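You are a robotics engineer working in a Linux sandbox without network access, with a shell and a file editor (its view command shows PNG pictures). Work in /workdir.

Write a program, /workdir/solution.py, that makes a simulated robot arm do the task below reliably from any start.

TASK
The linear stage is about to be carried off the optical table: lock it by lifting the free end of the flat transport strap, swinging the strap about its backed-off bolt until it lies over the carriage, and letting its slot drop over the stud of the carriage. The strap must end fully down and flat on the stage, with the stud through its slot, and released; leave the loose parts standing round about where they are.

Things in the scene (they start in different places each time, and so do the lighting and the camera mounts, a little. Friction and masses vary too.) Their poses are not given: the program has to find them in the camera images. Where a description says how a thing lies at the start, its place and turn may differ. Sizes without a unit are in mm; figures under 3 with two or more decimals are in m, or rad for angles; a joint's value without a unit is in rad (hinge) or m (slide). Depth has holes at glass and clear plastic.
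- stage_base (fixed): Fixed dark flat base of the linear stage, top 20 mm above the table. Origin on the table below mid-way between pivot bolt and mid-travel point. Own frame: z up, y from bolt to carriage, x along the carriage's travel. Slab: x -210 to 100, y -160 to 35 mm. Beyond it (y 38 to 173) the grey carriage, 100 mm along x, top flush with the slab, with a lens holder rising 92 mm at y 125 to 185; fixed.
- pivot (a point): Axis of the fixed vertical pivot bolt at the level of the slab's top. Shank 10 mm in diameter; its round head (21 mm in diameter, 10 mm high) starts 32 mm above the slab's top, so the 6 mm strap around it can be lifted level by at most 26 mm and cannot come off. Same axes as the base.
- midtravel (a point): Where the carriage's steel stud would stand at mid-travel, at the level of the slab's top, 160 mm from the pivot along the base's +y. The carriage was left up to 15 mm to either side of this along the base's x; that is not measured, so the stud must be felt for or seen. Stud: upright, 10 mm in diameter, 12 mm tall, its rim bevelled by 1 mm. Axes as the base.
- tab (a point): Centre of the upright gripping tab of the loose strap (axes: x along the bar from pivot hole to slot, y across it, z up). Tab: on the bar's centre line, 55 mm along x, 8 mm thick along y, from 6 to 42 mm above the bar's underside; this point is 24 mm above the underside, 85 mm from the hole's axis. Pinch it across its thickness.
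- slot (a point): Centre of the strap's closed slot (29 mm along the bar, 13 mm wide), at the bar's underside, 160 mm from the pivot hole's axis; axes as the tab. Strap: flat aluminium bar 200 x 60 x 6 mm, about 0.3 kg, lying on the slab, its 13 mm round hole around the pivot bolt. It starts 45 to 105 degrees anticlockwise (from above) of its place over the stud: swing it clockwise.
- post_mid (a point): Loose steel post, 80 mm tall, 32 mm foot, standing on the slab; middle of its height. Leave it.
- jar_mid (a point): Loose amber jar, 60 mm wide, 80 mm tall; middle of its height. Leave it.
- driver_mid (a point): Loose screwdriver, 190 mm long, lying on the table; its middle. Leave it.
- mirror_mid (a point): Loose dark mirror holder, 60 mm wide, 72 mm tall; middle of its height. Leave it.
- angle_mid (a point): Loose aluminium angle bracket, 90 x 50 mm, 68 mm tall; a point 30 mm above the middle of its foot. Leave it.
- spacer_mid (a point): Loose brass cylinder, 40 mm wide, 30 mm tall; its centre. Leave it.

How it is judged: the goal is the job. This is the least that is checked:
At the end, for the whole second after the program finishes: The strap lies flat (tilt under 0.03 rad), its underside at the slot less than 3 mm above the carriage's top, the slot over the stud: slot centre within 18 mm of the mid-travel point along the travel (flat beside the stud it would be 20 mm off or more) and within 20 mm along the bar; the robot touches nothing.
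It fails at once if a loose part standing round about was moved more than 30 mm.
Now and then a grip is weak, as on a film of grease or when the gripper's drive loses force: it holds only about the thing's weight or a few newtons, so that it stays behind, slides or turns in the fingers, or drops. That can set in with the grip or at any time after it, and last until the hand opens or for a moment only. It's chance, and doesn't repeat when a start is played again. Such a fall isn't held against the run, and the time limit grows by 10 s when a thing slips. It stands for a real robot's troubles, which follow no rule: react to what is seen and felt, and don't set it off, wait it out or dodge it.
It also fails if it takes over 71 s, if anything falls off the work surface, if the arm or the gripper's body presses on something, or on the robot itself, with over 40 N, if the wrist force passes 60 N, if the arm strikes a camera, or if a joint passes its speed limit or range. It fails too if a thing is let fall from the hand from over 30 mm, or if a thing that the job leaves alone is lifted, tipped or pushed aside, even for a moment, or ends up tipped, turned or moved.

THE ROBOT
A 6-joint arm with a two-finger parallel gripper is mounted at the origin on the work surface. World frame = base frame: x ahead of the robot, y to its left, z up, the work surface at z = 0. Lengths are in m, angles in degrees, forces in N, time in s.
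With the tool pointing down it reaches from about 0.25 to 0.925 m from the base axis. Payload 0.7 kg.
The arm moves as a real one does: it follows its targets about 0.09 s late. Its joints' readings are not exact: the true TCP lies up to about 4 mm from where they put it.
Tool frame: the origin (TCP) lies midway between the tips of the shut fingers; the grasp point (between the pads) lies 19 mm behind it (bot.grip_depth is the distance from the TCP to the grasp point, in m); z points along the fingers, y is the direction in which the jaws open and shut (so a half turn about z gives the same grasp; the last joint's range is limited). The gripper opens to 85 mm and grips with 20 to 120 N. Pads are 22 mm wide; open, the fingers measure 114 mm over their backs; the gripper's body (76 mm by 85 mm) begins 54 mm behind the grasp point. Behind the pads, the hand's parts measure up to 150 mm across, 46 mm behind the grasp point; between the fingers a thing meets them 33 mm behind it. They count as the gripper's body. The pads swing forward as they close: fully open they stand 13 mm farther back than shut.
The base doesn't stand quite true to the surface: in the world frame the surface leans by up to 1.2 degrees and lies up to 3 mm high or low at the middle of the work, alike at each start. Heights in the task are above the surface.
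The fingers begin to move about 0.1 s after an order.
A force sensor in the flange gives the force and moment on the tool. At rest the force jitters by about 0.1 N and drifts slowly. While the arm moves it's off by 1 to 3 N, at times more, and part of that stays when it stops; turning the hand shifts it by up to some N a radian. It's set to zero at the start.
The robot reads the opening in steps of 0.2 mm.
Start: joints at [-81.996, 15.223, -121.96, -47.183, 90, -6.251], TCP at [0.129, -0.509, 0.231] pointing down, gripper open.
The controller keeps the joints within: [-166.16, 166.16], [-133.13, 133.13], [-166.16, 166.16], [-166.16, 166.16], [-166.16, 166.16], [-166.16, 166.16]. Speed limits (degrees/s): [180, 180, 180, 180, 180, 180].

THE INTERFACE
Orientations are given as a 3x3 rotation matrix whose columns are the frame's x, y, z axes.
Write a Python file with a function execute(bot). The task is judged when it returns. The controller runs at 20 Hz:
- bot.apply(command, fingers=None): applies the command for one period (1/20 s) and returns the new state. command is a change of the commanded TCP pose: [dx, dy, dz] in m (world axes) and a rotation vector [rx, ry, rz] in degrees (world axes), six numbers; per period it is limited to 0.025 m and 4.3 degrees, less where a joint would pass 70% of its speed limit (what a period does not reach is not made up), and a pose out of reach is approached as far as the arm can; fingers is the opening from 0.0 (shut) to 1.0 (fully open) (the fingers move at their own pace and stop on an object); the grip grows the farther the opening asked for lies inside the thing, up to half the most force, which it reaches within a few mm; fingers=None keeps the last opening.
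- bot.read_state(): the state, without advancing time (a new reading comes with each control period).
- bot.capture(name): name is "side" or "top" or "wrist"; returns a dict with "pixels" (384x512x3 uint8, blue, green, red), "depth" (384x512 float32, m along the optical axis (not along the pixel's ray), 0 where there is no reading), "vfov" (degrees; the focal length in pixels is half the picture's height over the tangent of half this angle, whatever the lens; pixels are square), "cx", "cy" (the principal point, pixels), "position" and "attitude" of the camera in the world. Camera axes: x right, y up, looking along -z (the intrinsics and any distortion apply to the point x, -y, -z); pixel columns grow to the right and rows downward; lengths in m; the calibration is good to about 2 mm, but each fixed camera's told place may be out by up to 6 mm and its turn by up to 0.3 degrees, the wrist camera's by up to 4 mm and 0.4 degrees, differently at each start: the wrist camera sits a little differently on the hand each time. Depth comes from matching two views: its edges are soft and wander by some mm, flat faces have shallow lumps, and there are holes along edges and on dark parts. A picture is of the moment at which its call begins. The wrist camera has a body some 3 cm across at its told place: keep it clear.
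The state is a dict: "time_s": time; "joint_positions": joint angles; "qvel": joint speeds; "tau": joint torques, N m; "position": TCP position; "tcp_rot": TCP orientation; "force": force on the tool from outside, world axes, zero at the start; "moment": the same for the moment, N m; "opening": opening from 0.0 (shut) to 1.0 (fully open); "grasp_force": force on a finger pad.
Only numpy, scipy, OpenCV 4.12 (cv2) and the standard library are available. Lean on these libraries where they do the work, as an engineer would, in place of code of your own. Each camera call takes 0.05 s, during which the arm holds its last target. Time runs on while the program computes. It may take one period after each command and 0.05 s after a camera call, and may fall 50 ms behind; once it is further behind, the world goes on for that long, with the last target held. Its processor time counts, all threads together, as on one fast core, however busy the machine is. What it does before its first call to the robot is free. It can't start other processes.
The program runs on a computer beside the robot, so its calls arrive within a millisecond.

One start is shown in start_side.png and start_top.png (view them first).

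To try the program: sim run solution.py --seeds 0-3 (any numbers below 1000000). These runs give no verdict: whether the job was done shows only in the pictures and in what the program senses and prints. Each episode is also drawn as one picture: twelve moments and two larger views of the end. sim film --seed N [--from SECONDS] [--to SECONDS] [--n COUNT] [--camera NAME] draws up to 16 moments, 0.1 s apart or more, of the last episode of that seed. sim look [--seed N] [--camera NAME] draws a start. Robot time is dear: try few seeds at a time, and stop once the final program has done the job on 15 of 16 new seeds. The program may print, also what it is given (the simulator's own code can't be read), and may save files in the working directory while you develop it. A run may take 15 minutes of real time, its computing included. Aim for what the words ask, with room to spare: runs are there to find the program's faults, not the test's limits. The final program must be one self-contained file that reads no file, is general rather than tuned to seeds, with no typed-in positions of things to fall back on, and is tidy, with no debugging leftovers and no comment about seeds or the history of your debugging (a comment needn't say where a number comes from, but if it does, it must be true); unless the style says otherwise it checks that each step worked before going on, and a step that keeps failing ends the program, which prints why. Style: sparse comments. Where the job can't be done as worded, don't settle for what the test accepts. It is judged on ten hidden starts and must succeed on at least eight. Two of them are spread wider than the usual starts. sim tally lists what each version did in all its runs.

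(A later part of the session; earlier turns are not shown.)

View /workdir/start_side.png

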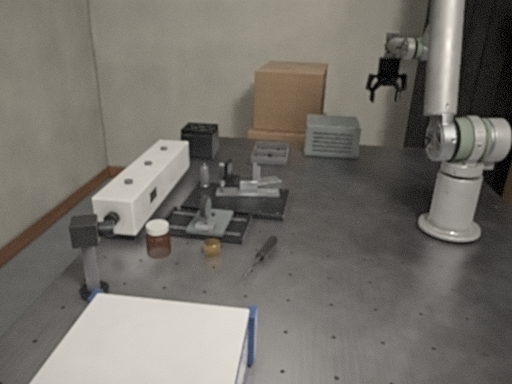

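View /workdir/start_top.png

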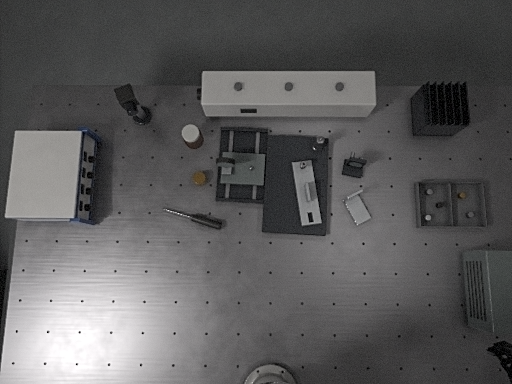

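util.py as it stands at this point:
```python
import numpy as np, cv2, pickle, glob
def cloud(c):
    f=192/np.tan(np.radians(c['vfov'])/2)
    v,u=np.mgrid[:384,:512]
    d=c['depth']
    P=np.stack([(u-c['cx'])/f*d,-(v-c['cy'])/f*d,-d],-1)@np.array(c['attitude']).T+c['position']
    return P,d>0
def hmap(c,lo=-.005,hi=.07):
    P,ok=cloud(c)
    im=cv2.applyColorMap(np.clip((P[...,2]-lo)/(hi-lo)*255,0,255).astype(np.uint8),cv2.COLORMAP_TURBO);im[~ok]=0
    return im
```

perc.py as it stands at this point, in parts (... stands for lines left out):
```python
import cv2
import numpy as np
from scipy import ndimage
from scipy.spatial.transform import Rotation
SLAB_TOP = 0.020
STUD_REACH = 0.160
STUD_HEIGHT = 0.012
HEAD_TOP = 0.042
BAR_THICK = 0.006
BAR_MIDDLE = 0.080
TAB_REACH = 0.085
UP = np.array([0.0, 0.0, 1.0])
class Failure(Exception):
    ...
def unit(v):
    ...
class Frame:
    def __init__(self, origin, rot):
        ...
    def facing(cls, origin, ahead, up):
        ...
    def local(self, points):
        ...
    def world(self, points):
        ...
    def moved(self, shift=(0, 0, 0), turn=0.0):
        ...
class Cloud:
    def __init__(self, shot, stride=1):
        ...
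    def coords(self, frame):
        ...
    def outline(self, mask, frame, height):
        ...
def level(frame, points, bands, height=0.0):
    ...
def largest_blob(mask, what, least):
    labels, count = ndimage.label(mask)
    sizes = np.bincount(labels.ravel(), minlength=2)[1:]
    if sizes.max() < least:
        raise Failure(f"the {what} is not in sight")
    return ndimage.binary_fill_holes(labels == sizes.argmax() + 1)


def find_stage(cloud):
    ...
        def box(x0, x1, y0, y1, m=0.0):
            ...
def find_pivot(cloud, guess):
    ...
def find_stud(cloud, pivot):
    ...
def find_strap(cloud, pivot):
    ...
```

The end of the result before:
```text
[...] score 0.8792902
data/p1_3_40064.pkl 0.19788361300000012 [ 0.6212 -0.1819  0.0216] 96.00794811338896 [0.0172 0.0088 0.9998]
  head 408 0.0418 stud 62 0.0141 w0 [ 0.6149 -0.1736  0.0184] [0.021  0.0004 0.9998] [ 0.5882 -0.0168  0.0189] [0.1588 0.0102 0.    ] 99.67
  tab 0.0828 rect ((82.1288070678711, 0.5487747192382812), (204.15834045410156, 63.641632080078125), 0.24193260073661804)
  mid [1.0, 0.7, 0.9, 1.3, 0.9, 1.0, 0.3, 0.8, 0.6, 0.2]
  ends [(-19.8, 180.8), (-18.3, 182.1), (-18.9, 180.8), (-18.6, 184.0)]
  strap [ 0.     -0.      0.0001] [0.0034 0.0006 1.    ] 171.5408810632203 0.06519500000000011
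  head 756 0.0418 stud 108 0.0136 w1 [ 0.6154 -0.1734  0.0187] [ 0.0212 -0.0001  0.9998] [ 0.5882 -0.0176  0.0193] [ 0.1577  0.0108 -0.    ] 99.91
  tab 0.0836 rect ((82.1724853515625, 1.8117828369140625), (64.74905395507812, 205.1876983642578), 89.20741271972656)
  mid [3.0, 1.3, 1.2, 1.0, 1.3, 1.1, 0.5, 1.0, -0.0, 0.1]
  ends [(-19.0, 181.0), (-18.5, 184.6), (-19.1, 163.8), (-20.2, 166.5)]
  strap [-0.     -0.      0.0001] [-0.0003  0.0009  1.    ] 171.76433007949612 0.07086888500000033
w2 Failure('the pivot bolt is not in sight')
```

```bash
cd /workdir; cat > solution.py <<'E'
"""Lock the linear stage: lift the strap, swing it about its bolt and lower its slot over the stud.

The stage frame sits on the bolt's axis at the slab's top, x towards the stud, z up.
The strap frame sits on its hole's axis at its underside, x along the bar, z up.
Lengths are in m, angles in rad, forces in N.
"""
import cv2
import numpy as np
from scipy import ndimage
from scipy.spatial.transform import Rotation

PERIOD = 0.05
UP = np.array([0.0, 0.0, 1.0])

SLAB_TOP = 0.020
STUD_REACH = 0.160
STUD_HEIGHT = 0.012
HEAD_TOP = 0.042
BAR_THICK = 0.006
BAR_END = 0.180
TAB_REACH = 0.085
TAB_THICK = 0.008
JAW_SPAN = 0.085

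LIFT = 0.019
AJAR = 0.45
SLOW_ZONE = np.radians(18)
SLIP_LIMIT = 0.004
PRESS = 7.0
SIDE_DEADBAND = 4.0
FORCE_LIMIT = 25.0
LAST_START = 52.0


class Failure(Exception):
    """The job cannot go on."""


class Setback(Exception):
    """This attempt went wrong, but another may work."""


def unit(v):
    return v / np.linalg.norm(v)


def ease(count):
    return 0.5 - 0.5 * np.cos(np.pi * np.arange(1, count + 1) / count)


def periods(seconds):
    return max(1, int(np.ceil(seconds / PERIOD)))


class Frame:
    def __init__(self, origin, rot):
        self.origin = np.array(origin, float)
        self.rot = np.array(rot, float)

    @classmethod
    def facing(cls, origin, ahead, up):
        z = unit(up)
        y = unit(np.cross(z, ahead))
        return cls(origin, np.column_stack([np.cross(y, z), y, z]))

    def __matmul__(self, other):
        return Frame(self.world(other.origin), self.rot @ other.rot)

    def inverse(self):
        return Frame(-self.origin @ self.rot, self.rot.T)

    def local(self, points):
        return (points - self.origin) @ self.rot

    def world(self, points):
        return np.asarray(points) @ self.rot.T + self.origin

    def moved(self, shift=(0, 0, 0), turn=0.0):
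        return self @ Frame(shift, Rotation.from_rotvec(UP * turn).as_matrix())

    def heading(self):
        return np.arctan2(self.rot[1, 0], self.rot[0, 0])

    def turn_to(self, other):
        return Rotation.from_matrix(other.rot @ self.rot.T).as_rotvec()

    def blend(self, other, share):
        turn = Rotation.from_rotvec(share * self.turn_to(other)).as_matrix()
        return Frame(self.origin + share * (other.origin - self.origin), turn @ self.rot)


# Hand poses in the strap frame; the wrist camera is on the bolt's side.
HAND_DOWN = np.diag([-1.0, 1.0, -1.0])
GRIP = Frame([0.083, 0, 0.014], HAND_DOWN)
VIEW = Frame([0.055, 0, 0.115], HAND_DOWN)
HOVER = Frame([0.083, 0, 0.060], HAND_DOWN)
ORIGIN = Frame(np.zeros(3), np.eye(3))


class Cloud:
    """A depth picture as world points."""

    def __init__(self, shot, stride=1):
        rows, cols = shot["depth"].shape
        depth = np.ascontiguousarray(shot["depth"][::stride, ::stride])
        depth = np.where(depth > 0, depth, cv2.medianBlur(depth, 3))
        focal = rows / 2 / np.tan(np.radians(shot["vfov"]) / 2)
        v, u = np.mgrid[:rows:stride, :cols:stride]
        rays = np.dstack([(u - shot["cx"]) / focal, (shot["cy"] - v) / focal, -np.ones(u.shape)])
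        self.camera = Frame(shot["position"], shot["attitude"])
        self.points = self.camera.world(rays * depth[..., None])
        self.points[depth <= 0] = np.nan

    def coords(self, frame):
        return np.moveaxis(frame.local(self.points), -1, 0)

    def face(self, frame, mask, bands, what, height=0.0):
        """The frame, tilted and raised so that the masked flat face lies at the given height."""
        points = self.points[mask]
        if len(points) < 50:
            raise Setback(f"the {what} is not in sight")
        points = frame.local(points[:: 1 + len(points) // 6000])
        design = np.column_stack([points[:, :2], np.ones(len(points))])
        fit = np.array([0.0, 0.0, np.median(points[:, 2])])
        for band in bands:
            near = abs(design @ fit - points[:, 2]) < band
            if near.sum() < 30:
                raise Setback(f"the {what} does not look flat")
            fit = np.linalg.lstsq(design[near], points[near, 2], rcond=None)[0]
        return frame @ Frame.facing([0, 0, fit[2] - height], [1, 0, fit[0]], [-fit[0], -fit[1], 1])

    def centre(self, frame, mask, least, what):
        """Middle of the largest patch in the mask, in the frame."""
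        labels, _ = ndimage.label(mask)
        sizes = np.bincount(labels.ravel(), minlength=2)[1:]
        if sizes.max() < least:
            raise Setback(f"the {what} is not in sight")
        return frame.local(self.points[labels == sizes.argmax() + 1]).mean(axis=0)


def find_stage(cloud):
    """Rough stage frame: match the outline of slab and carriage in a plan view of the table."""
    cell, half = 0.005, 60
    table = ORIGIN.moved([0.55, 0, 0])
    x, y, z = cloud.coords(table)
    table = cloud.face(table, (abs(x) < 0.35) & (abs(y) < 0.5) & (abs(z) < 0.02), (0.01, 0.006, 0.004), "table")
    x, y, z = cloud.coords(table)
    edges = np.arange(-0.7, 0.7, cell)
    seen, raised = np.isfinite(z), (z > 0.013) & (z < 0.034)
    count = np.histogram2d(y[seen], x[seen], (edges, edges))[0]
    hits = np.histogram2d(y[raised], x[raised], (edges, edges))[0]
    plan = ((2 * hits - count) / np.maximum(count, 1)).astype(np.float32)

    v, u = np.mgrid[-half:half + 1, -half:half + 1] * cell
    matches = []
    for yaw in np.radians(np.arange(0, 360, 3)):
        bx, by = u * np.cos(yaw) + v * np.sin(yaw), v * np.cos(yaw) - u * np.sin(yaw)

        def box(x0, x1, y0, y1):
            return (bx > x0) & (bx < x1) & (by > y0) & (by < y1)

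        body = box(-0.21, 0.1, -0.16, 0.035) | box(-0.035, 0.035, 0.035, 0.12)
        rim = box(-0.24, 0.13, -0.19, 0.065) & ~body & ~box(-0.065, 0.065, 0.035, 0.173)
        model = body.astype(np.float32) - rim
        _, score, _, corner = cv2.minMaxLoc(cv2.matchTemplate(plan, model, cv2.TM_CCORR))
        matches.append((score / abs(model).sum(), yaw, corner))
    score, yaw, corner = max(matches)
    if score < 0.5:
        raise Setback("the stage is not in sight")
    middle = edges[np.array(corner) + half] + cell / 2
    return table.moved([*middle, SLAB_TOP], yaw + np.pi / 2).moved([-STUD_REACH / 2, 0, 0])


def find_pivot(cloud, stage):
    """The stage frame, laid on the slab and centred on the bolt as this picture has them."""
    x, y, z = cloud.coords(stage)
    on_slab = (x > -0.07) & (x < 0.105) & (y > -0.09) & (y < 0.2) & (abs(z) < 0.015)
    slab = cloud.face(stage, on_slab, (0.004, 0.003, 0.002, 0.001), "slab")
    x, y, z = cloud.coords(slab)
    head = cloud.centre(slab, (np.hypot(x, y) < 0.04) & (abs(z - HEAD_TOP) < 0.005), 100, "bolt")
    return slab.moved([head[0], head[1], 0])


def find_stud(cloud, pivot):
    """Bearing of the stud in the pivot's frame."""
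    x, y, z = cloud.coords(pivot)
    near = (abs(x - STUD_REACH) < 0.02) & (abs(y) < 0.04)
    stud = cloud.centre(pivot, near & (abs(z - STUD_HEIGHT) < 0.004), 20, "stud")
    return np.arctan2(stud[1], stud[0])


def find_bar(cloud, strap, reach):
    """The strap frame, laid on the bar's top as seen to either side of the tab, out to the given reach."""
    x, y, z = cloud.coords(strap)
    top = (x > -0.01) & (x < reach) & (abs(abs(y) - 0.019) < 0.006) & (abs(z) < 0.03)
    return cloud.face(strap, top, (0.012, 0.004, 0.002, 0.001), "strap", BAR_THICK)


def find_strap(cloud, pivot):
    """The strap's pose in the pivot's frame, be it flat or resting askew on the stud."""
    x, y, z = cloud.coords(pivot)
    ring = (abs(np.hypot(x, y) - TAB_REACH) < 0.035) & (abs(np.arctan2(y, x) - 0.85) < 1.45)
    tab = cloud.centre(pivot, ring & (z > 0.035) & (z < 0.06), 100, "tab")
    strap = pivot.moved(turn=np.arctan2(tab[1], tab[0]))
    for _ in range(2):
        strap = find_bar(cloud, strap, 0.17)
        along, across, _ = strap.local(pivot.world(tab))
        strap = strap.moved(turn=np.arctan2(across, along))
    return pivot.inverse() @ strap


def is_locked(strap):
    slot = strap.world([STUD_REACH, 0, 0])
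    return np.hypot(*strap.rot[:2, 2]) < 0.02 and abs(slot[1]) < 0.008 and slot[2] < 0.002


def split_turning(headings, vectors):
    """Split level vectors into a fixed part and a part that turns with the hand."""
    design = np.column_stack([np.ones(len(headings)), np.exp(1j * np.array(headings))])
    parts = np.linalg.lstsq(design, np.array(vectors)[:, :2] @ [1, 1j], rcond=None)[0]
    return np.column_stack([parts.real, parts.imag, np.zeros(2)])


class Arm:
    def __init__(self, bot):
        self.bot = bot
        self.state = bot.read_state()
        self.target = self.pose()
        self.turning_bias = np.zeros(3)
        self.zero = np.zeros(3)

    def pose(self):
        return Frame(self.state["position"], self.state["tcp_rot"])

    def force(self):
        return self.state["force"] - self.pose().rot @ self.turning_bias - self.zero

    def step(self, pose, fingers=None):
        command = np.r_[pose.origin - self.target.origin, np.degrees(self.target.turn_to(pose))]
        self.state = self.bot.apply(command, fingers)
        self.target = pose

    def hold(self, seconds, fingers=None):
        """Stand still; returns the mean force once settled."""
        forces = []
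        for _ in range(periods(seconds)):
            self.step(self.target, fingers)
            forces.append(self.force())
        return np.mean(forces[-3:], axis=0)

    def tare(self):
        self.zero = self.zero + self.hold(0.3)

    def path(self, goal, speed):
        start = self.target
        seconds = max(np.linalg.norm(goal.origin - start.origin) / speed, np.linalg.norm(start.turn_to(goal)) / 0.85, 0.4)
        return [start.blend(goal, share) for share in ease(periods(seconds))]

    def move(self, goal, speed=0.22, fingers=None):
        for pose in self.path(goal, speed):
            self.step(pose, fingers)

    def arrive(self, goal, fingers=None):
        """Move, settle and take up what is left between the commanded and the measured pose."""
        self.move(goal, fingers=fingers)
        force = self.hold(0.4)
        self.target = self.pose()
        if np.linalg.norm(self.target.origin - goal.origin) > 0.02:
            raise Failure("the arm cannot reach the stage")
        return force


class Job:
    def __init__(self, bot):
        self.bot = bot
        self.arm = Arm(bot)
        self.stage = None
        self.strap = None  # in the stage frame; while carried, where it is commanded to be
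        self.give = np.zeros(3)  # how far the hand has yielded to side forces
        self.held = None

    def see(self, camera, find):
        for tries_left in (2, 1, 0):
            try:
                return find(Cloud(self.bot.capture(camera)))
            except Setback as why:
                if not tries_left:
                    raise Failure(why) from None

    def survey(self):
        """Measure bolt, slab and stud. Views at several headings cancel the wrist camera's mounting error."""
        rough = self.see("top", find_stage)
        first = rough @ VIEW
        self.arm.move(Frame([*first.origin[:2], self.arm.target.origin[2]], first.rot))

        def bolt_and_stud(cloud):
            pivot = find_pivot(cloud, rough)
            return pivot, find_stud(cloud, pivot)

        def bolt_and_strap(cloud):
            pivot = find_pivot(cloud, rough)
            return pivot, find_strap(cloud, pivot)

        headings, forces, pivots = [], [], []

        def look(heading, find):
            force = self.arm.arrive(rough.moved(turn=heading) @ VIEW)
            sights = [self.see("wrist", find) for _ in range(3)]
            for pivot, _ in sights:
                headings.append(self.arm.pose().heading())
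                forces.append(force)
                pivots.append(pivot)
            return [found for _, found in sights]

        bearing = np.mean(look(0.0, bolt_and_stud))
        look(np.pi / 4, bolt_and_strap)
        strap = look(np.pi / 2, bolt_and_strap)[-1]

        origins = np.array([pivot.origin for pivot in pivots])
        origin = split_turning(headings, origins)[0] + UP * origins[:, 2].mean()
        normal = split_turning(headings, [pivot.rot[:, 2] for pivot in pivots])[0] + UP
        self.stage = Frame.facing(origin, rough.moved(turn=bearing).rot[:, 0], normal)
        self.strap = ORIGIN.moved(turn=strap.heading() - bearing)
        self.arm.turning_bias = split_turning(headings, forces)[1] * [1, -1, -1]

    def inspect(self):
        self.arm.arrive(self.stage.moved(turn=self.strap.heading()) @ VIEW, fingers=1.0)
        self.strap = self.see("wrist", lambda cloud: find_strap(cloud, find_pivot(cloud, self.stage)))

    def bar_ends(self):
        """Heights of the bar's two ends relative to the hand."""
        carried = self.arm.pose() @ GRIP.inverse()
        bar = find_bar(Cloud(self.bot.capture("wrist"), stride=3), carried, 0.06)
        return carried.local(bar.world([[0, 0, 0], [BAR_END, 0, 0]]))[:, 2]

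    def check_grip(self):
        slip = abs(self.bar_ends() - self.held).max()
        if slip > SLIP_LIMIT:
            raise Setback(f"the strap slipped {slip * 1000:.0f} mm in the fingers")

    def grasp(self):
        arm = self.arm
        self.give = np.zeros(3)
        arm.move(self.stage @ self.strap @ HOVER, speed=0.1, fingers=AJAR)
        arm.tare()
        for pose in arm.path(self.stage @ self.strap @ GRIP, 0.04):
            arm.step(pose)
            if np.linalg.norm(arm.force()) > 12:
                raise Setback("the fingers struck something on the way to the tab")
        arm.tare()
        arm.hold(0.9, fingers=0.0)
        gap = arm.state["opening"] * JAW_SPAN
        if abs(gap - TAB_THICK) > 0.004:
            raise Setback(f"the fingers closed to {gap * 1000:.1f} mm, not on the tab")
        self.held = self.bar_ends()

    def carry(self, strap):
        """One period of moving the held strap, yielding sideways to the bolt and the stud."""
        force = self.arm.force() @ self.stage.rot
        side = np.hypot(*force[:2])
        if side > SIDE_DEADBAND:
            self.give[:2] += force[:2] / side * min(2e-5 * (side - SIDE_DEADBAND), 3e-4)
        self.strap = strap
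        self.arm.step(self.stage.moved(self.give) @ strap @ GRIP)

    def follow(self, path):
        for count, strap in enumerate(path, 1):
            self.carry(strap)
            if np.linalg.norm(self.arm.force()) > FORCE_LIMIT:
                raise Setback("the strap met resistance")
            if count % 5 == 0:
                self.check_grip()
        self.check_grip()

    def lift(self):
        start, goal = self.strap, ORIGIN.moved(UP * LIFT, self.strap.heading())
        self.follow([start.blend(goal, share) for share in ease(periods(1.0))])

    def swing(self):
        """Go slowly where a sagging strap would run into the stud."""
        start = self.strap.heading()
        near = np.clip(start, -SLOW_ZONE, SLOW_ZONE)
        for begin, end, rate in ((start, near, 0.5), (near, 0.0, 0.16)):
            shares = ease(periods(0.2 + abs(end - begin) / rate))
            self.follow([ORIGIN.moved(UP * LIFT, begin + share * (end - begin)) for share in shares])

    def press(self, heading):
        """One period of sinking until the strap bears down lightly; returns the force on it."""
        push = self.arm.force() @ self.stage.rot[:, 2]
        sink = np.clip(6e-5 * (PRESS - push), -6e-4, 4e-4)
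        self.carry(ORIGIN.moved(UP * (self.strap.origin[2] - sink), heading))
        return push

    def sink(self):
        """Lower until the strap bears on something, or the hand is back down where it took it."""
        bearing_down = 0
        for _ in range(periods(5.0)):
            if self.strap.origin[2] < -0.001 or bearing_down == 5:
                return
            bearing_down = bearing_down + 1 if self.press(self.strap.heading()) > 0.7 * PRESS else 0

    def feel_for_stud(self):
        """Slide the strap to and fro on top of the stud until the slot takes it."""
        top = self.strap.origin[2]
        for offset in (0.003, -0.003, 0.007, -0.007):
            self.check_grip()
            start, goal = self.strap.heading(), offset / STUD_REACH
            for heading in np.linspace(start, goal, periods(abs(goal - start) * STUD_REACH / 0.005)):
                self.press(heading)
                if self.strap.origin[2] < top - 0.002:
                    return
        raise Setback("the slot did not find the stud")

    def seat(self):
        self.arm.hold(0.2)
        self.sink()
        if self.strap.origin[2] > STUD_HEIGHT / 2:
            self.feel_for_stud()
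            self.sink()

    def release(self):
        self.arm.hold(0.6, fingers=AJAR)
        if self.arm.state["opening"] < AJAR / 2:
            self.arm.hold(1.0, fingers=AJAR)
        if self.arm.state["opening"] < AJAR / 2:
            raise Failure("the fingers do not open")
        self.arm.move(self.stage @ self.strap @ HOVER, speed=0.08)

    def attempt(self):
        try:
            self.grasp()
        except Setback as why:
            print(f"setback: {why}")
        else:
            try:
                self.lift()
                self.swing()
                self.seat()
            except Setback as why:
                print(f"setback: {why}")
                self.sink()
        self.release()

    def run(self):
        self.survey()
        self.inspect()
        while not is_locked(self.strap):
            if self.arm.state["time_s"] > LAST_START:
                raise Failure("the strap is not locked and there is no time for another attempt")
            self.attempt()
            self.inspect()
        slot = self.strap.world([STUD_REACH, 0, 0]) * 1000
        tilt = np.hypot(*self.strap.rot[:2, 2])
        print(f"locked: slot {slot[1]:.1f} mm off the stud and {slot[2]:.1f} mm up, tilt {tilt:.3f} rad")


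def execute(bot):
    try:
        Job(bot).run()
    except Failure as why:
        print(f"stopped: {why}")
E
cat > rec.py <<'E'

# ---- development recorder
import pickle, os
np.set_printoptions(precision=4, suppress=True, linewidth=170)
_exec = execute
LOG = dict(steps=[], shots=[], ev=[])
class Rec:
    def __init__(s, b): s.b = b; s.n = 0
    def read_state(s): return s.b.read_state()
    def apply(s, c, f=None):
        f = FING(f)
        st = s.b.apply(c, f); j = LOG.get('job')
        LOG['steps'].append(dict(st, F=j.arm.force() if j else None, give=j.give.copy() if j else None, z=j.strap.origin[2] if j and j.strap else None, h=j.strap.heading() if j and j.strap else None))
        return st
    def capture(s, n):
        c = s.b.capture(n); LOG['shots'].append((s.b.read_state()['time_s'], n, c)); return c
def FING(f): return f
def _wrap(name):
    fn = getattr(Job, name)
    def w(self, *a):
        LOG['job'] = self
        t = self.arm.state['time_s']; n = len(LOG['steps'])
        try:
            r = fn(self, *a); return r
        finally:
            S = LOG['steps'][n:]
            F = np.array([s['F'] for s in S]) if S else np.zeros((1, 3))
            print(f"{name:8s} {t:5.2f}-{self.arm.state['time_s']:5.2f} maxside {np.hypot(F[:,0],F[:,1]).max():.1f} Fz {F[:,2].min():.1f}..{F[:,2].max():.1f} give {self.give[:2]*1000} z {self.strap.origin[2]*1000:.1f} h {np.degrees(self.strap.heading()):.2f} tilt {self.strap.rot[:2,2]} open {self.arm.state['opening']*85:.1f} gf {self.arm.state['grasp_force']:.0f} slip {max(SL+[0])*1000:.1f}"); SL.clear()
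    setattr(Job, name, w)
SL = []
_be = Job.bar_ends
def _bar(self):
    r = _be(self)
    if self.held is not None: SL.append(abs(r - self.held).max())
    LOG['ev'].append((self.arm.state['time_s'], r))
    return r
Job.bar_ends = _bar
#INJECT
for _n in ('survey', 'inspect', 'grasp', 'lift', 'swing', 'sink', 'feel_for_stud', 'release'): _wrap(_n)
def execute(bot):
    try: _exec(Rec(bot))
    finally:
        j = LOG.pop('job', None)
        if j and j.stage: LOG['stage'] = (j.stage.origin, j.stage.rot); print('stage', j.stage.origin, np.degrees(j.stage.heading()), j.stage.rot[:, 2], j.arm.turning_bias)
        pickle.dump(LOG, open('data/r_%d.pkl' % int(LOG['shots'][0][2]['position'][0] * 1e5), 'wb'))
        print('file', int(LOG['shots'][0][2]['position'][0] * 1e5))
E
cat solution.py rec.py > dev.py; sim run dev.py --seeds 0-1
```

```text
seed 0: ran (23.67 s, 0.32 s of it while the program computed)
  peaks (forces smoothed over 0.04 s; joint_speed as a share of its limit): {'wrist_N': 6.65, 'joint_speed': 0.43}
  printed:
    survey    0.00- 7.03 maxside 7.3 Fz -3.6..2.3 give [0. 0.] z 0.0 h 49.13 tilt [0. 0.] open 85.0 gf 0 slip 0.0
    inspect   7.03- 8.47 maxside 8.8 Fz -1.9..0.8 give [0. 0.] z -0.0 h 49.36 tilt [ 0.0004 -0.0006] open 85.0 gf 0 slip 0.0
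    grasp     8.47-11.88 maxside 8.8 Fz -2.3..1.7 give [0. 0.] z -0.0 h 49.36 tilt [ 0.0004 -0.0006] open 7.0 gf 62 slip 0.0
    lift     11.88-13.07 maxside 1.6 Fz -5.0..3.4 give [0. 0.] z 19.0 h 49.36 tilt [-0. -0.] open 7.0 gf 61 slip 0.4
    swing    13.07-17.38 maxside 5.8 Fz -6.0..-1.5 give [0.1308 0.1283] z 19.0 h 0.00 tilt [0. 0.] open 7.0 gf 61 slip 0.4
    sink     17.62-20.18 maxside 1.7 Fz -4.6..1.4 give [0.1308 0.1283] z -1.3 h 0.00 tilt [0. 0.] open 7.0 gf 62 slip 0.0
    release  20.18-21.38 maxside 2.1 Fz -2.8..6.1 give [0.1308 0.1283] z -1.3 h 0.00 tilt [0. 0.] open 38.3 gf 0 slip 0.0
    inspect  21.38-22.18 maxside 2.8 Fz -2.7..0.3 give [0.1308 0.1283] z 0.0 h -0.25 tilt [-0.0001 -0.0003] open 85.0 gf 0 slip 0.0
    locked: slot -0.7 mm off the stud and 0.0 mm up, tilt 0.000 rad
    stage [ 0.5304 -0.077   0.0199] 67.86141037428723 [0.0188 0.0038 0.9998] [-6.1696 -3.5583 -0.    ]
    file 39321
seed 1: ran (24.26 s, 0.31 s of it while the program computed)
  peaks (forces smoothed over 0.04 s; joint_speed as a share of its limit): {'wrist_N': 6.6, 'joint_speed': 0.43}
  printed:
    survey    0.00- 7.14 maxside 8.9 Fz -3.5..4.8 give [0. 0.] z 0.0 h 75.01 tilt [0. 0.] open 85.0 gf 0 slip 0.0
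    inspect   7.14- 8.09 maxside 6.7 Fz -0.4..1.6 give [0. 0.] z 0.1 h 75.15 tilt [ 0.001  -0.0002] open 85.0 gf 0 slip 0.0
    grasp     8.09-11.49 maxside 6.7 Fz -1.0..2.0 give [0. 0.] z 0.1 h 75.15 tilt [ 0.001  -0.0002] open 7.0 gf 61 slip 0.0
    lift     11.49-12.69 maxside 1.8 Fz -3.6..2.7 give [0. 0.] z 19.0 h 75.15 tilt [0. 0.] open 7.0 gf 60 slip 0.4
    swing    12.69-18.04 maxside 3.5 Fz -4.8..-1.3 give [0. 0.] z 19.0 h 0.00 tilt [0. 0.] open 7.0 gf 60 slip 0.4
    sink     18.29-20.84 maxside 1.6 Fz -3.3..2.2 give [0. 0.] z -1.3 h 0.00 tilt [0. 0.] open 7.0 gf 61 slip 0.0
    release  20.84-22.04 maxside 2.0 Fz -1.7..6.2 give [0. 0.] z -1.3 h 0.00 tilt [0. 0.] open 38.3 gf 0 slip 0.0
    inspect  22.04-22.84 maxside 2.7 Fz -2.6..2.4 give [0. 0.] z 0.0 h -0.34 tilt [ 0.0001 -0.0022] open 85.0 gf 0 slip 0.0
    locked: slot -0.9 mm off the stud and -0.0 mm up, tilt 0.002 rad
    stage [ 0.6081 -0.0946  0.0181] 113.30647844261347 [0.0186 0.0041 0.9998] [ 4.5648 -1.4002 -0.    ]
    file 37607
seed 0 drawn, picture: /workdir/pics/film_7_0.png
seed 1 drawn, picture: /workdir/pics/film_7_1.png
2 run
```

View /workdir/pics/film_7_0.png

```bash
cd /workdir; cat > show.py <<'E'
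import sys
from util import *
np.set_printoptions(precision=2,suppress=True,linewidth=170)
L=pickle.load(open('data/r_%s.pkl'%sys.argv[1],'rb'))
t0,t1=float(sys.argv[2]),float(sys.argv[3]);k=int(sys.argv[4]) if len(sys.argv)>4 else 1
o,R=L['stage']
for s in [s for s in L['steps'] if t0<=s['time_s']<=t1][::k]:
    print('%.2f'%s['time_s'],(s['position']-o)@R*1000,'F',s['F']@R,'M',s['moment']@R,'z %.1f h %.2f'%(s['z']*1e3,np.degrees(s['h'])),s['give'][:2]*1e3,'%.1f %.0f'%(s['opening']*85,s['grasp_force']))
E
python3 show.py 39321 10.8 21 2; python3 -c "
from util import *
L=pickle.load(open('data/r_39321.pkl','rb'))
S=L['shots'];print([(round(s[0],2)) for s in S])
I=[S[i][2] for i in (1,10,11,len(S)-2,len(S)-1,7)]
cv2.imwrite('z.png',np.vstack([np.hstack([c['pixels'] for c in I[:3]]),np.hstack([hmap(c) for c in I[:3]]),np.hstack([c['pixels'] for c in I[3:]]),np.hstack([hmap(c) for c in I[3:]])]))
"
```

View /workdir/z.png

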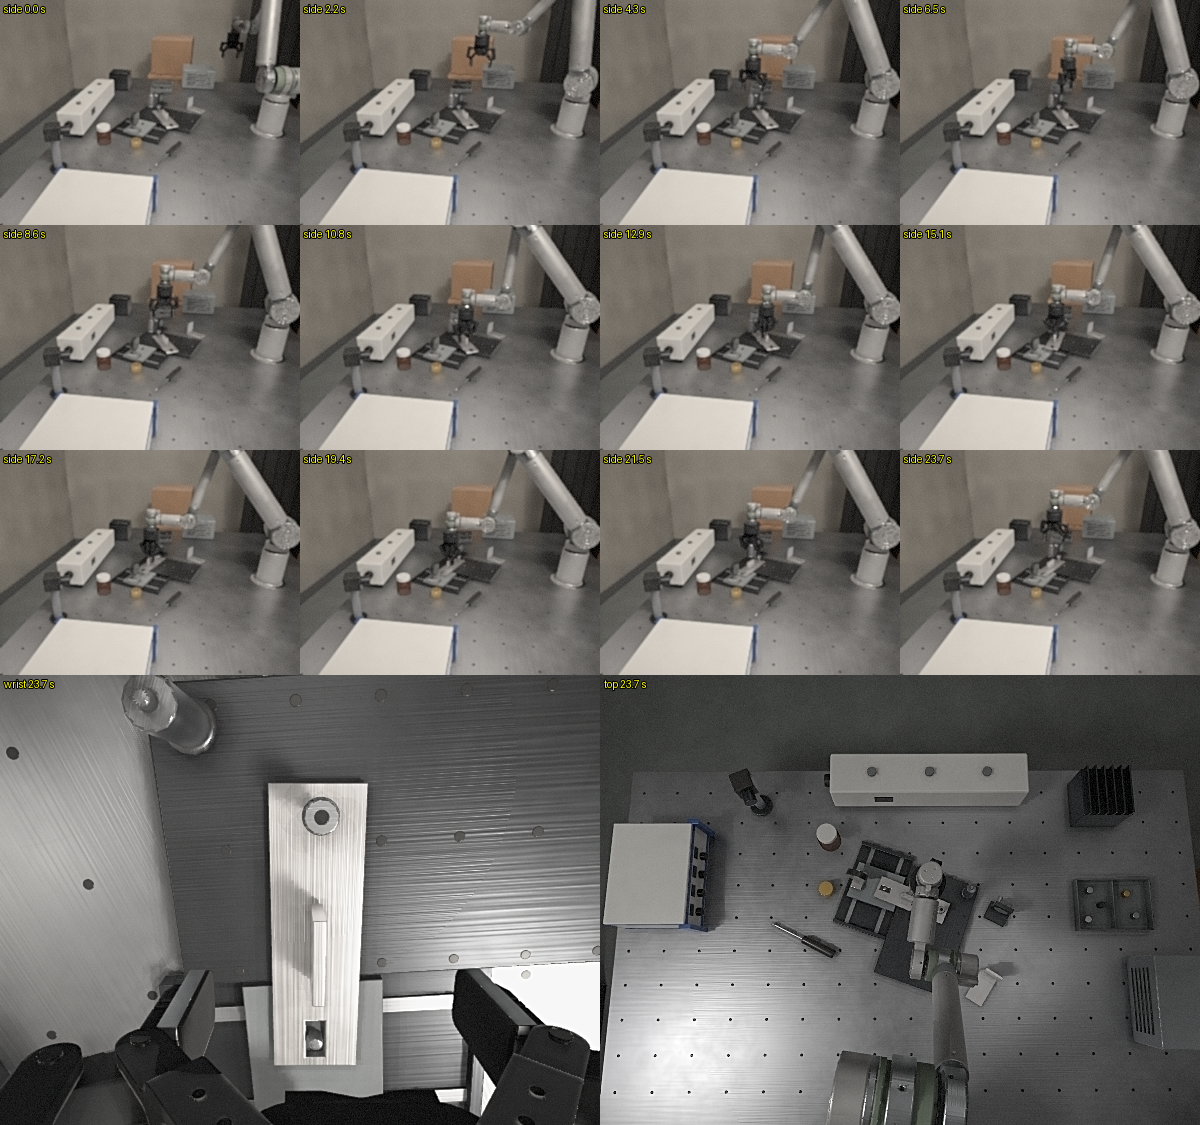

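```text
10.82 [55.39 63.11 13.47] F [0.   0.48 0.22] M [0.05 0.01 0.  ] z -0.0 h 49.36 [0. 0.] 38.3 0
10.93 [55.39 63.1  13.47] F [0.13 0.35 0.42] M [0.05 0.   0.01] z -0.0 h 49.36 [0. 0.] 38.3 0
11.03 [55.4  63.1  13.47] F [-0.24 -0.11  0.07] M [ 0.05 -0.01  0.01] z -0.0 h 49.36 [0. 0.] 38.3 0
11.12 [55.4  63.1  13.47] F [ 0.09  0.29 -0.16] M [0.04 0.   0.  ] z -0.0 h 49.36 [0. 0.] 32.4 0
11.22 [55.39 63.1  13.47] F [-0.21  0.21 -0.29] M [0.06 0.01 0.  ] z -0.0 h 49.36 [0. 0.] 17.6 0
11.32 [55.51 62.98 13.61] F [-0.08  0.38 -0.32] M [ 0.08 -0.07  0.01] z -0.0 h 49.36 [0. 0.] 7.0 62
11.43 [55.5  62.97 13.61] F [-0.66  0.32 -0.68] M [0.08 0.07 0.01] z -0.0 h 49.36 [0. 0.] 7.0 62
11.53 [55.5  62.97 13.6 ] F [-0.31  0.27 -0.68] M [ 0.08  0.05 -0.01] z -0.0 h 49.36 [0. 0.] 7.0 62
11.62 [55.5  62.97 13.61] F [-0.36  0.39 -0.42] M [ 0.08  0.06 -0.02] z -0.0 h 49.36 [0. 0.] 7.0 62
11.72 [55.5  62.97 13.61] F [-0.67  0.31 -0.55] M [ 0.08  0.06 -0.01] z -0.0 h 49.36 [0. 0.] 7.0 62
11.82 [55.5  62.97 13.61] F [-0.07  0.14 -0.4 ] M [ 0.08  0.06 -0.02] z -0.0 h 49.36 [0. 0.] 7.0 62
11.97 [55.37 62.91 13.61] F [-0.39  0.33 -0.57] M [ 0.11 -0.07  0.01] z 0.1 h 49.36 [0. 0.] 7.0 62
12.07 [55.2  62.85 13.6 ] F [ 0.17  0.29 -1.02] M [ 0.08 -0.11  0.02] z 1.0 h 49.36 [0. 0.] 7.0 62
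12.18 [55.06 63.07 13.6 ] F [ 1.37 -0.8   3.42] M [-0.24 -0.1   0.01] z 2.8 h 49.36 [0. 0.] 7.0 62
12.32 [54.64 64.11 14.63] F [ 0.43  0.68 -3.82] M [ 0.09 -0.02  0.02] z 5.2 h 49.36 [0. 0.] 7.0 61
12.43 [54.68 63.89 17.49] F [ 0.19  0.57 -4.36] M [ 0.06  0.01 -0.01] z 8.0 h 49.36 [0. 0.] 7.0 61
12.57 [54.81 63.3  22.56] F [ 0.32  0.14 -3.61] M [ 0.04 -0.02  0.02] z 11.0 h 49.36 [0. 0.] 7.0 61
12.68 [54.73 63.55 24.6 ] F [ 0.19  0.15 -4.74] M [0.07 0.01 0.01] z 13.8 h 49.36 [0. 0.] 7.0 61
12.78 [54.7  63.61 27.44] F [ 0.17  0.02 -4.18] M [ 0.06 -0.02  0.01] z 16.2 h 49.36 [0. 0.] 7.0 61
12.93 [54.67 63.65 30.16] F [-0.15 -0.   -3.95] M [0.05 0.01 0.01] z 18.0 h 49.36 [0. 0.] 7.0 61
13.03 [54.6  63.87 31.32] F [-0.37 -0.87 -4.18] M [ 0.05  0.   -0.  ] z 18.9 h 49.36 [0. 0.] 7.0 61
13.22 [54.58 63.91 32.25] F [ 0.43 -0.81 -4.23] M [ 0.05  0.01 -0.  ] z 19.0 h 49.24 [0. 0.] 7.0 61
13.32 [54.56 63.99 32.13] F [-0.15 -0.27 -4.74] M [0.11 0.01 0.01] z 19.0 h 48.34 [0. 0.] 7.0 61
13.43 [55.05 62.19 32.54] F [ 0.65  0.55 -4.82] M [0.1  0.   0.02] z 19.0 h 46.58 [0. 0.] 7.0 61
13.57 [56.93 59.55 33.13] F [ 4.8   3.28 -4.53] M [ 0.44 -0.82  0.15] z 19.0 h 44.08 [0.03 0.02] 6.8 61
13.68 [59.58 56.8  33.85] F [ 2.44  2.22 -6.03] M [ 0.51 -0.72  0.08] z 19.0 h 40.97 [0.03 0.02] 6.8 61
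13.82 [63.69 52.02 35.14] F [ 3.49  3.46 -5.42] M [ 0.6  -0.65  0.  ] z 19.0 h 37.43 [0.04 0.03] 7.0 61
13.93 [66.03 49.01 35.32] F [ 3.86  3.87 -4.85] M [ 0.65 -0.74 -0.  ] z 19.0 h 33.68 [0.07 0.06] 7.0 61
14.03 [69.09 44.61 35.37] F [ 2.69  4.68 -1.59] M [ 0.59 -0.67 -0.05] z 19.0 h 29.93 [0.08 0.09] 7.0 61
14.18 [72.16 39.43 35.51] F [ 3.73  3.09 -4.21] M [ 0.33 -0.7   0.04] z 19.0 h 26.39 [0.1  0.11] 7.0 61
14.28 [74.2  35.42 35.51] F [ 4.12  2.97 -4.42] M [ 0.46 -0.64 -0.05] z 19.0 h 23.28 [0.13 0.13] 7.0 61
14.43 [76.51 30.23 35.59] F [ 3.43  2.33 -4.75] M [ 0.43 -0.55 -0.09] z 19.0 h 20.78 [0.13 0.13] 7.0 61
14.53 [77.45 27.91 35.31] F [ 1.81  1.4  -3.47] M [ 0.19 -0.29 -0.05] z 19.0 h 19.02 [0.13 0.13] 7.0 61
14.62 [78.28 25.73 35.02] F [ 1.33  1.33 -3.4 ] M [ 0.08 -0.1  -0.05] z 19.0 h 18.11 [0.13 0.13] 7.0 61
14.82 [79.28 25.08 33.54] F [-0.07  0.32 -4.  ] M [-0.07 -0.01 -0.  ] z 19.0 h 17.98 [0.13 0.13] 7.0 61
14.93 [79.58 25.33 33.04] F [-0.14 -0.3  -4.01] M [-0.08 -0.02  0.  ] z 19.0 h 17.79 [0.13 0.13] 7.0 61
15.03 [79.9  25.21 32.81] F [ 0.36  0.2  -3.99] M [-0.06 -0.02 -0.  ] z 19.0 h 17.43 [0.13 0.13] 7.0 61
15.18 [80.24 24.71 32.66] F [-0.03  0.8  -3.39] M [-0.05  0.01 -0.  ] z 19.0 h 16.90 [0.13 0.13] 7.0 61
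15.28 [80.5  24.02 32.61] F [ 0.13  0.3  -3.24] M [-0.08  0.01  0.  ] z 19.0 h 16.20 [0.13 0.13] 7.0 61
15.43 [80.93 22.64 32.62] F [ 0.14  0.61 -4.2 ] M [-0.07 -0.01  0.01] z 19.0 h 15.36 [0.13 0.13] 7.0 61
15.53 [81.16 21.85 32.56] F [-0.24  0.66 -4.19] M [-0.07  0.02  0.  ] z 19.0 h 14.39 [0.13 0.13] 7.0 61
15.62 [81.59 20.44 32.59] F [-0.68 -0.3  -3.57] M [-0.1  -0.03  0.  ] z 19.0 h 13.31 [0.13 0.13] 7.0 61
15.78 [82.08 18.82 32.57] F [ 1.07 -0.67 -3.63] M [-0.06 -0.03  0.  ] z 19.0 h 12.15 [0.13 0.13] 7.0 61
15.88 [82.52 17.36 32.56] F [ 0.17  0.7  -4.26] M [-0.07 -0.02  0.01] z 19.0 h 10.91 [0.13 0.13] 7.0 61
16.02 [83.23 15.04 32.62] F [ 1.43  0.16 -5.16] M [-0.12 -0.01 -0.01] z 19.0 h 9.64 [0.13 0.13] 7.0 61
16.12 [83.56 13.96 32.54] F [ 0.43  0.08 -3.71] M [-0.05 -0.   -0.  ] z 19.0 h 8.36 [0.13 0.13] 7.0 61
16.23 [84.1  12.15 32.59] F [ 0.3   0.13 -4.05] M [-0.1  -0.01  0.  ] z 19.0 h 7.09 [0.13 0.13] 7.0 61
16.38 [84.66 10.33 32.57] F [ 0.04  0.66 -3.61] M [-0.08  0.01  0.  ] z 19.0 h 5.85 [0.13 0.13] 7.0 61
16.48 [85.    8.83 32.57] F [-0.86  0.4  -4.45] M [-0.24  0.24  0.04] z 19.0 h 4.69 [0.13 0.13] 7.0 61
16.62 [85.06  6.53 32.61] F [-1.06 -0.42 -4.3 ] M [-0.1  -0.02  0.  ] z 19.0 h 3.61 [0.13 0.13] 7.0 61
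16.73 [84.71  5.42 32.56] F [ 0.76  0.79 -3.79] M [-0.11 -0.02  0.  ] z 19.0 h 2.64 [0.13 0.13] 7.0 61
16.82 [84.41  3.83 32.6 ] F [ 0.51  0.33 -4.19] M [-0.14 -0.    0.01] z 19.0 h 1.80 [0.13 0.13] 7.0 61
16.98 [84.06  2.41 32.57] F [ 0.28 -0.86 -4.17] M [-0.12  0.01  0.  ] z 19.0 h 1.10 [0.13 0.13] 7.0 61
17.07 [83.97  1.52 32.57] F [ 0.39  0.45 -3.04] M [-0.15 -0.02  0.01] z 19.0 h 0.57 [0.13 0.13] 7.0 61
17.23 [83.99  0.55 32.59] F [ 0.63  0.37 -2.97] M [-0.14 -0.    0.01] z 19.0 h 0.21 [0.13 0.13] 7.0 61
17.32 [83.98  0.3  32.57] F [ 0.5  -0.09 -4.32] M [-0.13  0.    0.01] z 19.0 h 0.02 [0.13 0.13] 7.0 61
17.48 [84.04  0.05 32.59] F [ 0.02 -0.17 -4.45] M [-0.14  0.02 -0.01] z 19.0 h 0.00 [0.13 0.13] 7.0 61
17.57 [84.04  0.05 32.58] F [-0.32  0.19 -4.28] M [-0.13  0.04  0.01] z 19.0 h 0.00 [0.13 0.13] 7.0 61
17.68 [84.04  0.05 32.58] F [-0.52 -0.05 -4.52] M [-0.13  0.04 -0.01] z 18.6 h 0.00 [0.13 0.13] 7.0 61
17.77 [83.99  0.25 31.97] F [-0.17  0.66 -4.62] M [-0.12  0.    0.  ] z 17.8 h 0.00 [0.13 0.13] 7.0 61
17.88 [83.87  0.66 30.73] F [ 0.67  0.01 -3.76] M [-0.15 -0.02 -0.  ] z 17.0 h 0.00 [0.13 0.13] 7.0 61
17.98 [83.93  0.48 29.99] F [ 0.96 -0.14 -4.03] M [-0.17 -0.01 -0.01] z 16.2 h 0.00 [0.13 0.13] 7.0 61
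18.07 [84.02  0.18 29.42] F [ 0.73 -0.71 -3.23] M [-0.17 -0.01  0.01] z 15.4 h 0.00 [0.13 0.13] 7.0 61
18.18 [84.08 -0.02 28.78] F [ 1.03 -0.35 -3.54] M [-0.16 -0.02  0.01] z 14.6 h 0.00 [0.13 0.13] 7.0 61
18.27 [84.13 -0.17 28.09] F [-0.25 -0.13 -3.9 ] M [-0.16  0.01  0.  ] z 13.8 h 0.00 [0.13 0.13] 7.0 61
18.38 [84.17 -0.28 27.37] F [-0.01 -0.75 -3.56] M [-0.16  0.02  0.  ] z 13.0 h 0.00 [0.13 0.13] 7.0 61
18.48 [84.2  -0.37 26.62] F [ 0.1  -0.02 -3.11] M [-0.17  0.01  0.01] z 12.2 h 0.00 [0.13 0.13] 7.0 61
18.57 [84.23 -0.45 25.87] F [ 0.12 -0.45 -2.8 ] M [-0.17  0.    0.01] z 11.4 h 0.00 [0.13 0.13] 7.0 61
18.68 [84.25 -0.51 25.11] F [ 0.83  0.32 -4.28] M [-0.16  0.    0.02] z 10.6 h 0.00 [0.13 0.13] 7.0 61
18.77 [84.27 -0.57 24.34] F [ 0.5   0.44 -3.87] M [-0.14 -0.01  0.01] z 9.8 h 0.00 [0.13 0.13] 7.0 61
18.88 [84.29 -0.62 23.56] F [ 0.93  0.21 -3.84] M [-0.17  0.01  0.01] z 9.0 h 0.00 [0.13 0.13] 7.0 61
18.98 [84.31 -0.66 22.79] F [ 0.34 -0.97 -3.59] M [-0.17  0.02  0.  ] z 8.2 h 0.00 [0.13 0.13] 7.0 61
19.07 [84.33 -0.7  22.01] F [ 0.08 -0.81 -3.91] M [-0.18  0.   -0.01] z 7.4 h 0.00 [0.13 0.13] 7.0 61
19.18 [84.34 -0.74 21.23] F [ 0.25 -0.59 -3.26] M [-0.14 -0.01  0.  ] z 6.6 h 0.00 [0.13 0.13] 7.0 61
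19.27 [84.36 -0.78 20.44] F [ 1.06 -0.2  -3.15] M [-0.15 -0.01  0.01] z 5.8 h 0.00 [0.13 0.13] 7.0 61
19.38 [84.37 -0.8  19.66] F [ 0.59  0.02 -4.14] M [-0.18 -0.01  0.  ] z 5.0 h 0.00 [0.13 0.13] 7.0 61
19.48 [84.22 -0.28 18.6 ] F [ 0.73 -0.2  -3.98] M [-0.15 -0.01  0.01] z 4.2 h 0.00 [0.13 0.13] 7.0 61
19.57 [84.17 -0.1  17.71] F [ 0.61 -0.76 -3.56] M [-0.18 -0.02  0.01] z 3.4 h 0.00 [0.13 0.13] 7.0 61
19.68 [84.16 -0.04 16.89] F [ 1.64 -0.57 -3.29] M [-0.15 -0.01  0.01] z 2.6 h 0.00 [0.13 0.13] 7.0 61
19.77 [84.15  0.01 16.06] F [ 0.87 -0.16 -2.88] M [-0.16 -0.    0.01] z 1.8 h 0.00 [0.13 0.13] 7.0 61
19.88 [84.14  0.04 15.25] F [ 0.34 -0.07 -3.59] M [-0.13 -0.05  0.01] z 1.0 h 0.00 [0.13 0.13] 7.0 61
19.98 [83.84 -0.07 14.45] F [ 0.49 -0.39 -3.06] M [-0.16  0.01  0.01] z 0.2 h 0.00 [0.13 0.13] 7.0 61
20.07 [83.79 -0.07 13.64] F [ 0.91 -0.18 -3.24] M [-0.15 -0.03  0.02] z -0.6 h 0.00 [0.13 0.13] 7.0 61
20.18 [83.92 -0.53 13.45] F [0.68 0.83 1.42] M [0.23 0.13 0.01] z -1.3 h 0.00 [0.13 0.13] 7.0 62
20.27 [84.01 -0.82 13.44] F [0.04 2.18 5.62] M [0.41 0.21 0.01] z -1.3 h 0.00 [0.13 0.13] 7.0 63
20.38 [83.95 -0.58 12.85] F [ 1.1  -0.72 -0.23] M [-0.14  0.02  0.01] z -1.3 h 0.00 [0.13 0.13] 20.2 0
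20.48 [83.92 -0.49 12.6 ] F [ 0.25 -0.61 -1.01] M [-0.17  0.01  0.  ] z -1.3 h 0.00 [0.13 0.13] 35.0 0
20.57 [83.92 -0.48 12.56] F [ 0.57 -0.98 -0.57] M [-0.17  0.01  0.01] z -1.3 h 0.00 [0.13 0.13] 38.3 0
20.68 [83.92 -0.48 12.55] F [ 0.82 -0.75 -0.79] M [-0.19 -0.01  0.01] z -1.3 h 0.00 [0.13 0.13] 38.3 0
20.77 [83.92 -0.48 12.56] F [ 0.7  -0.61 -0.72] M [-0.17  0.01  0.01] z -1.3 h 0.00 [0.13 0.13] 38.3 0
20.88 [83.84 -0.22 12.35] F [ 0.3  -0.97 -0.64] M [-0.17  0.    0.01] z -1.3 h 0.00 [0.13 0.13] 38.3 0
20.98 [83.33  1.51 12.72] F [ 0.16  0.4  -2.79] M [-0.15 -0.    0.02] z -1.3 h 0.00 [0.13 0.13] 38.3 0
[0.05, 4.08, 4.12, 4.17, 5.58, 5.62, 5.67, 7.08, 7.12, 7.17, 8.53, 11.93, 12.22, 12.53, 12.82, 13.12, 13.18, 13.47, 13.78, 14.07, 14.38, 14.68, 14.78, 15.07, 15.38, 15.68, 15.97, 16.27, 16.57, 16.88, 17.18, 17.43, 22.23]
```

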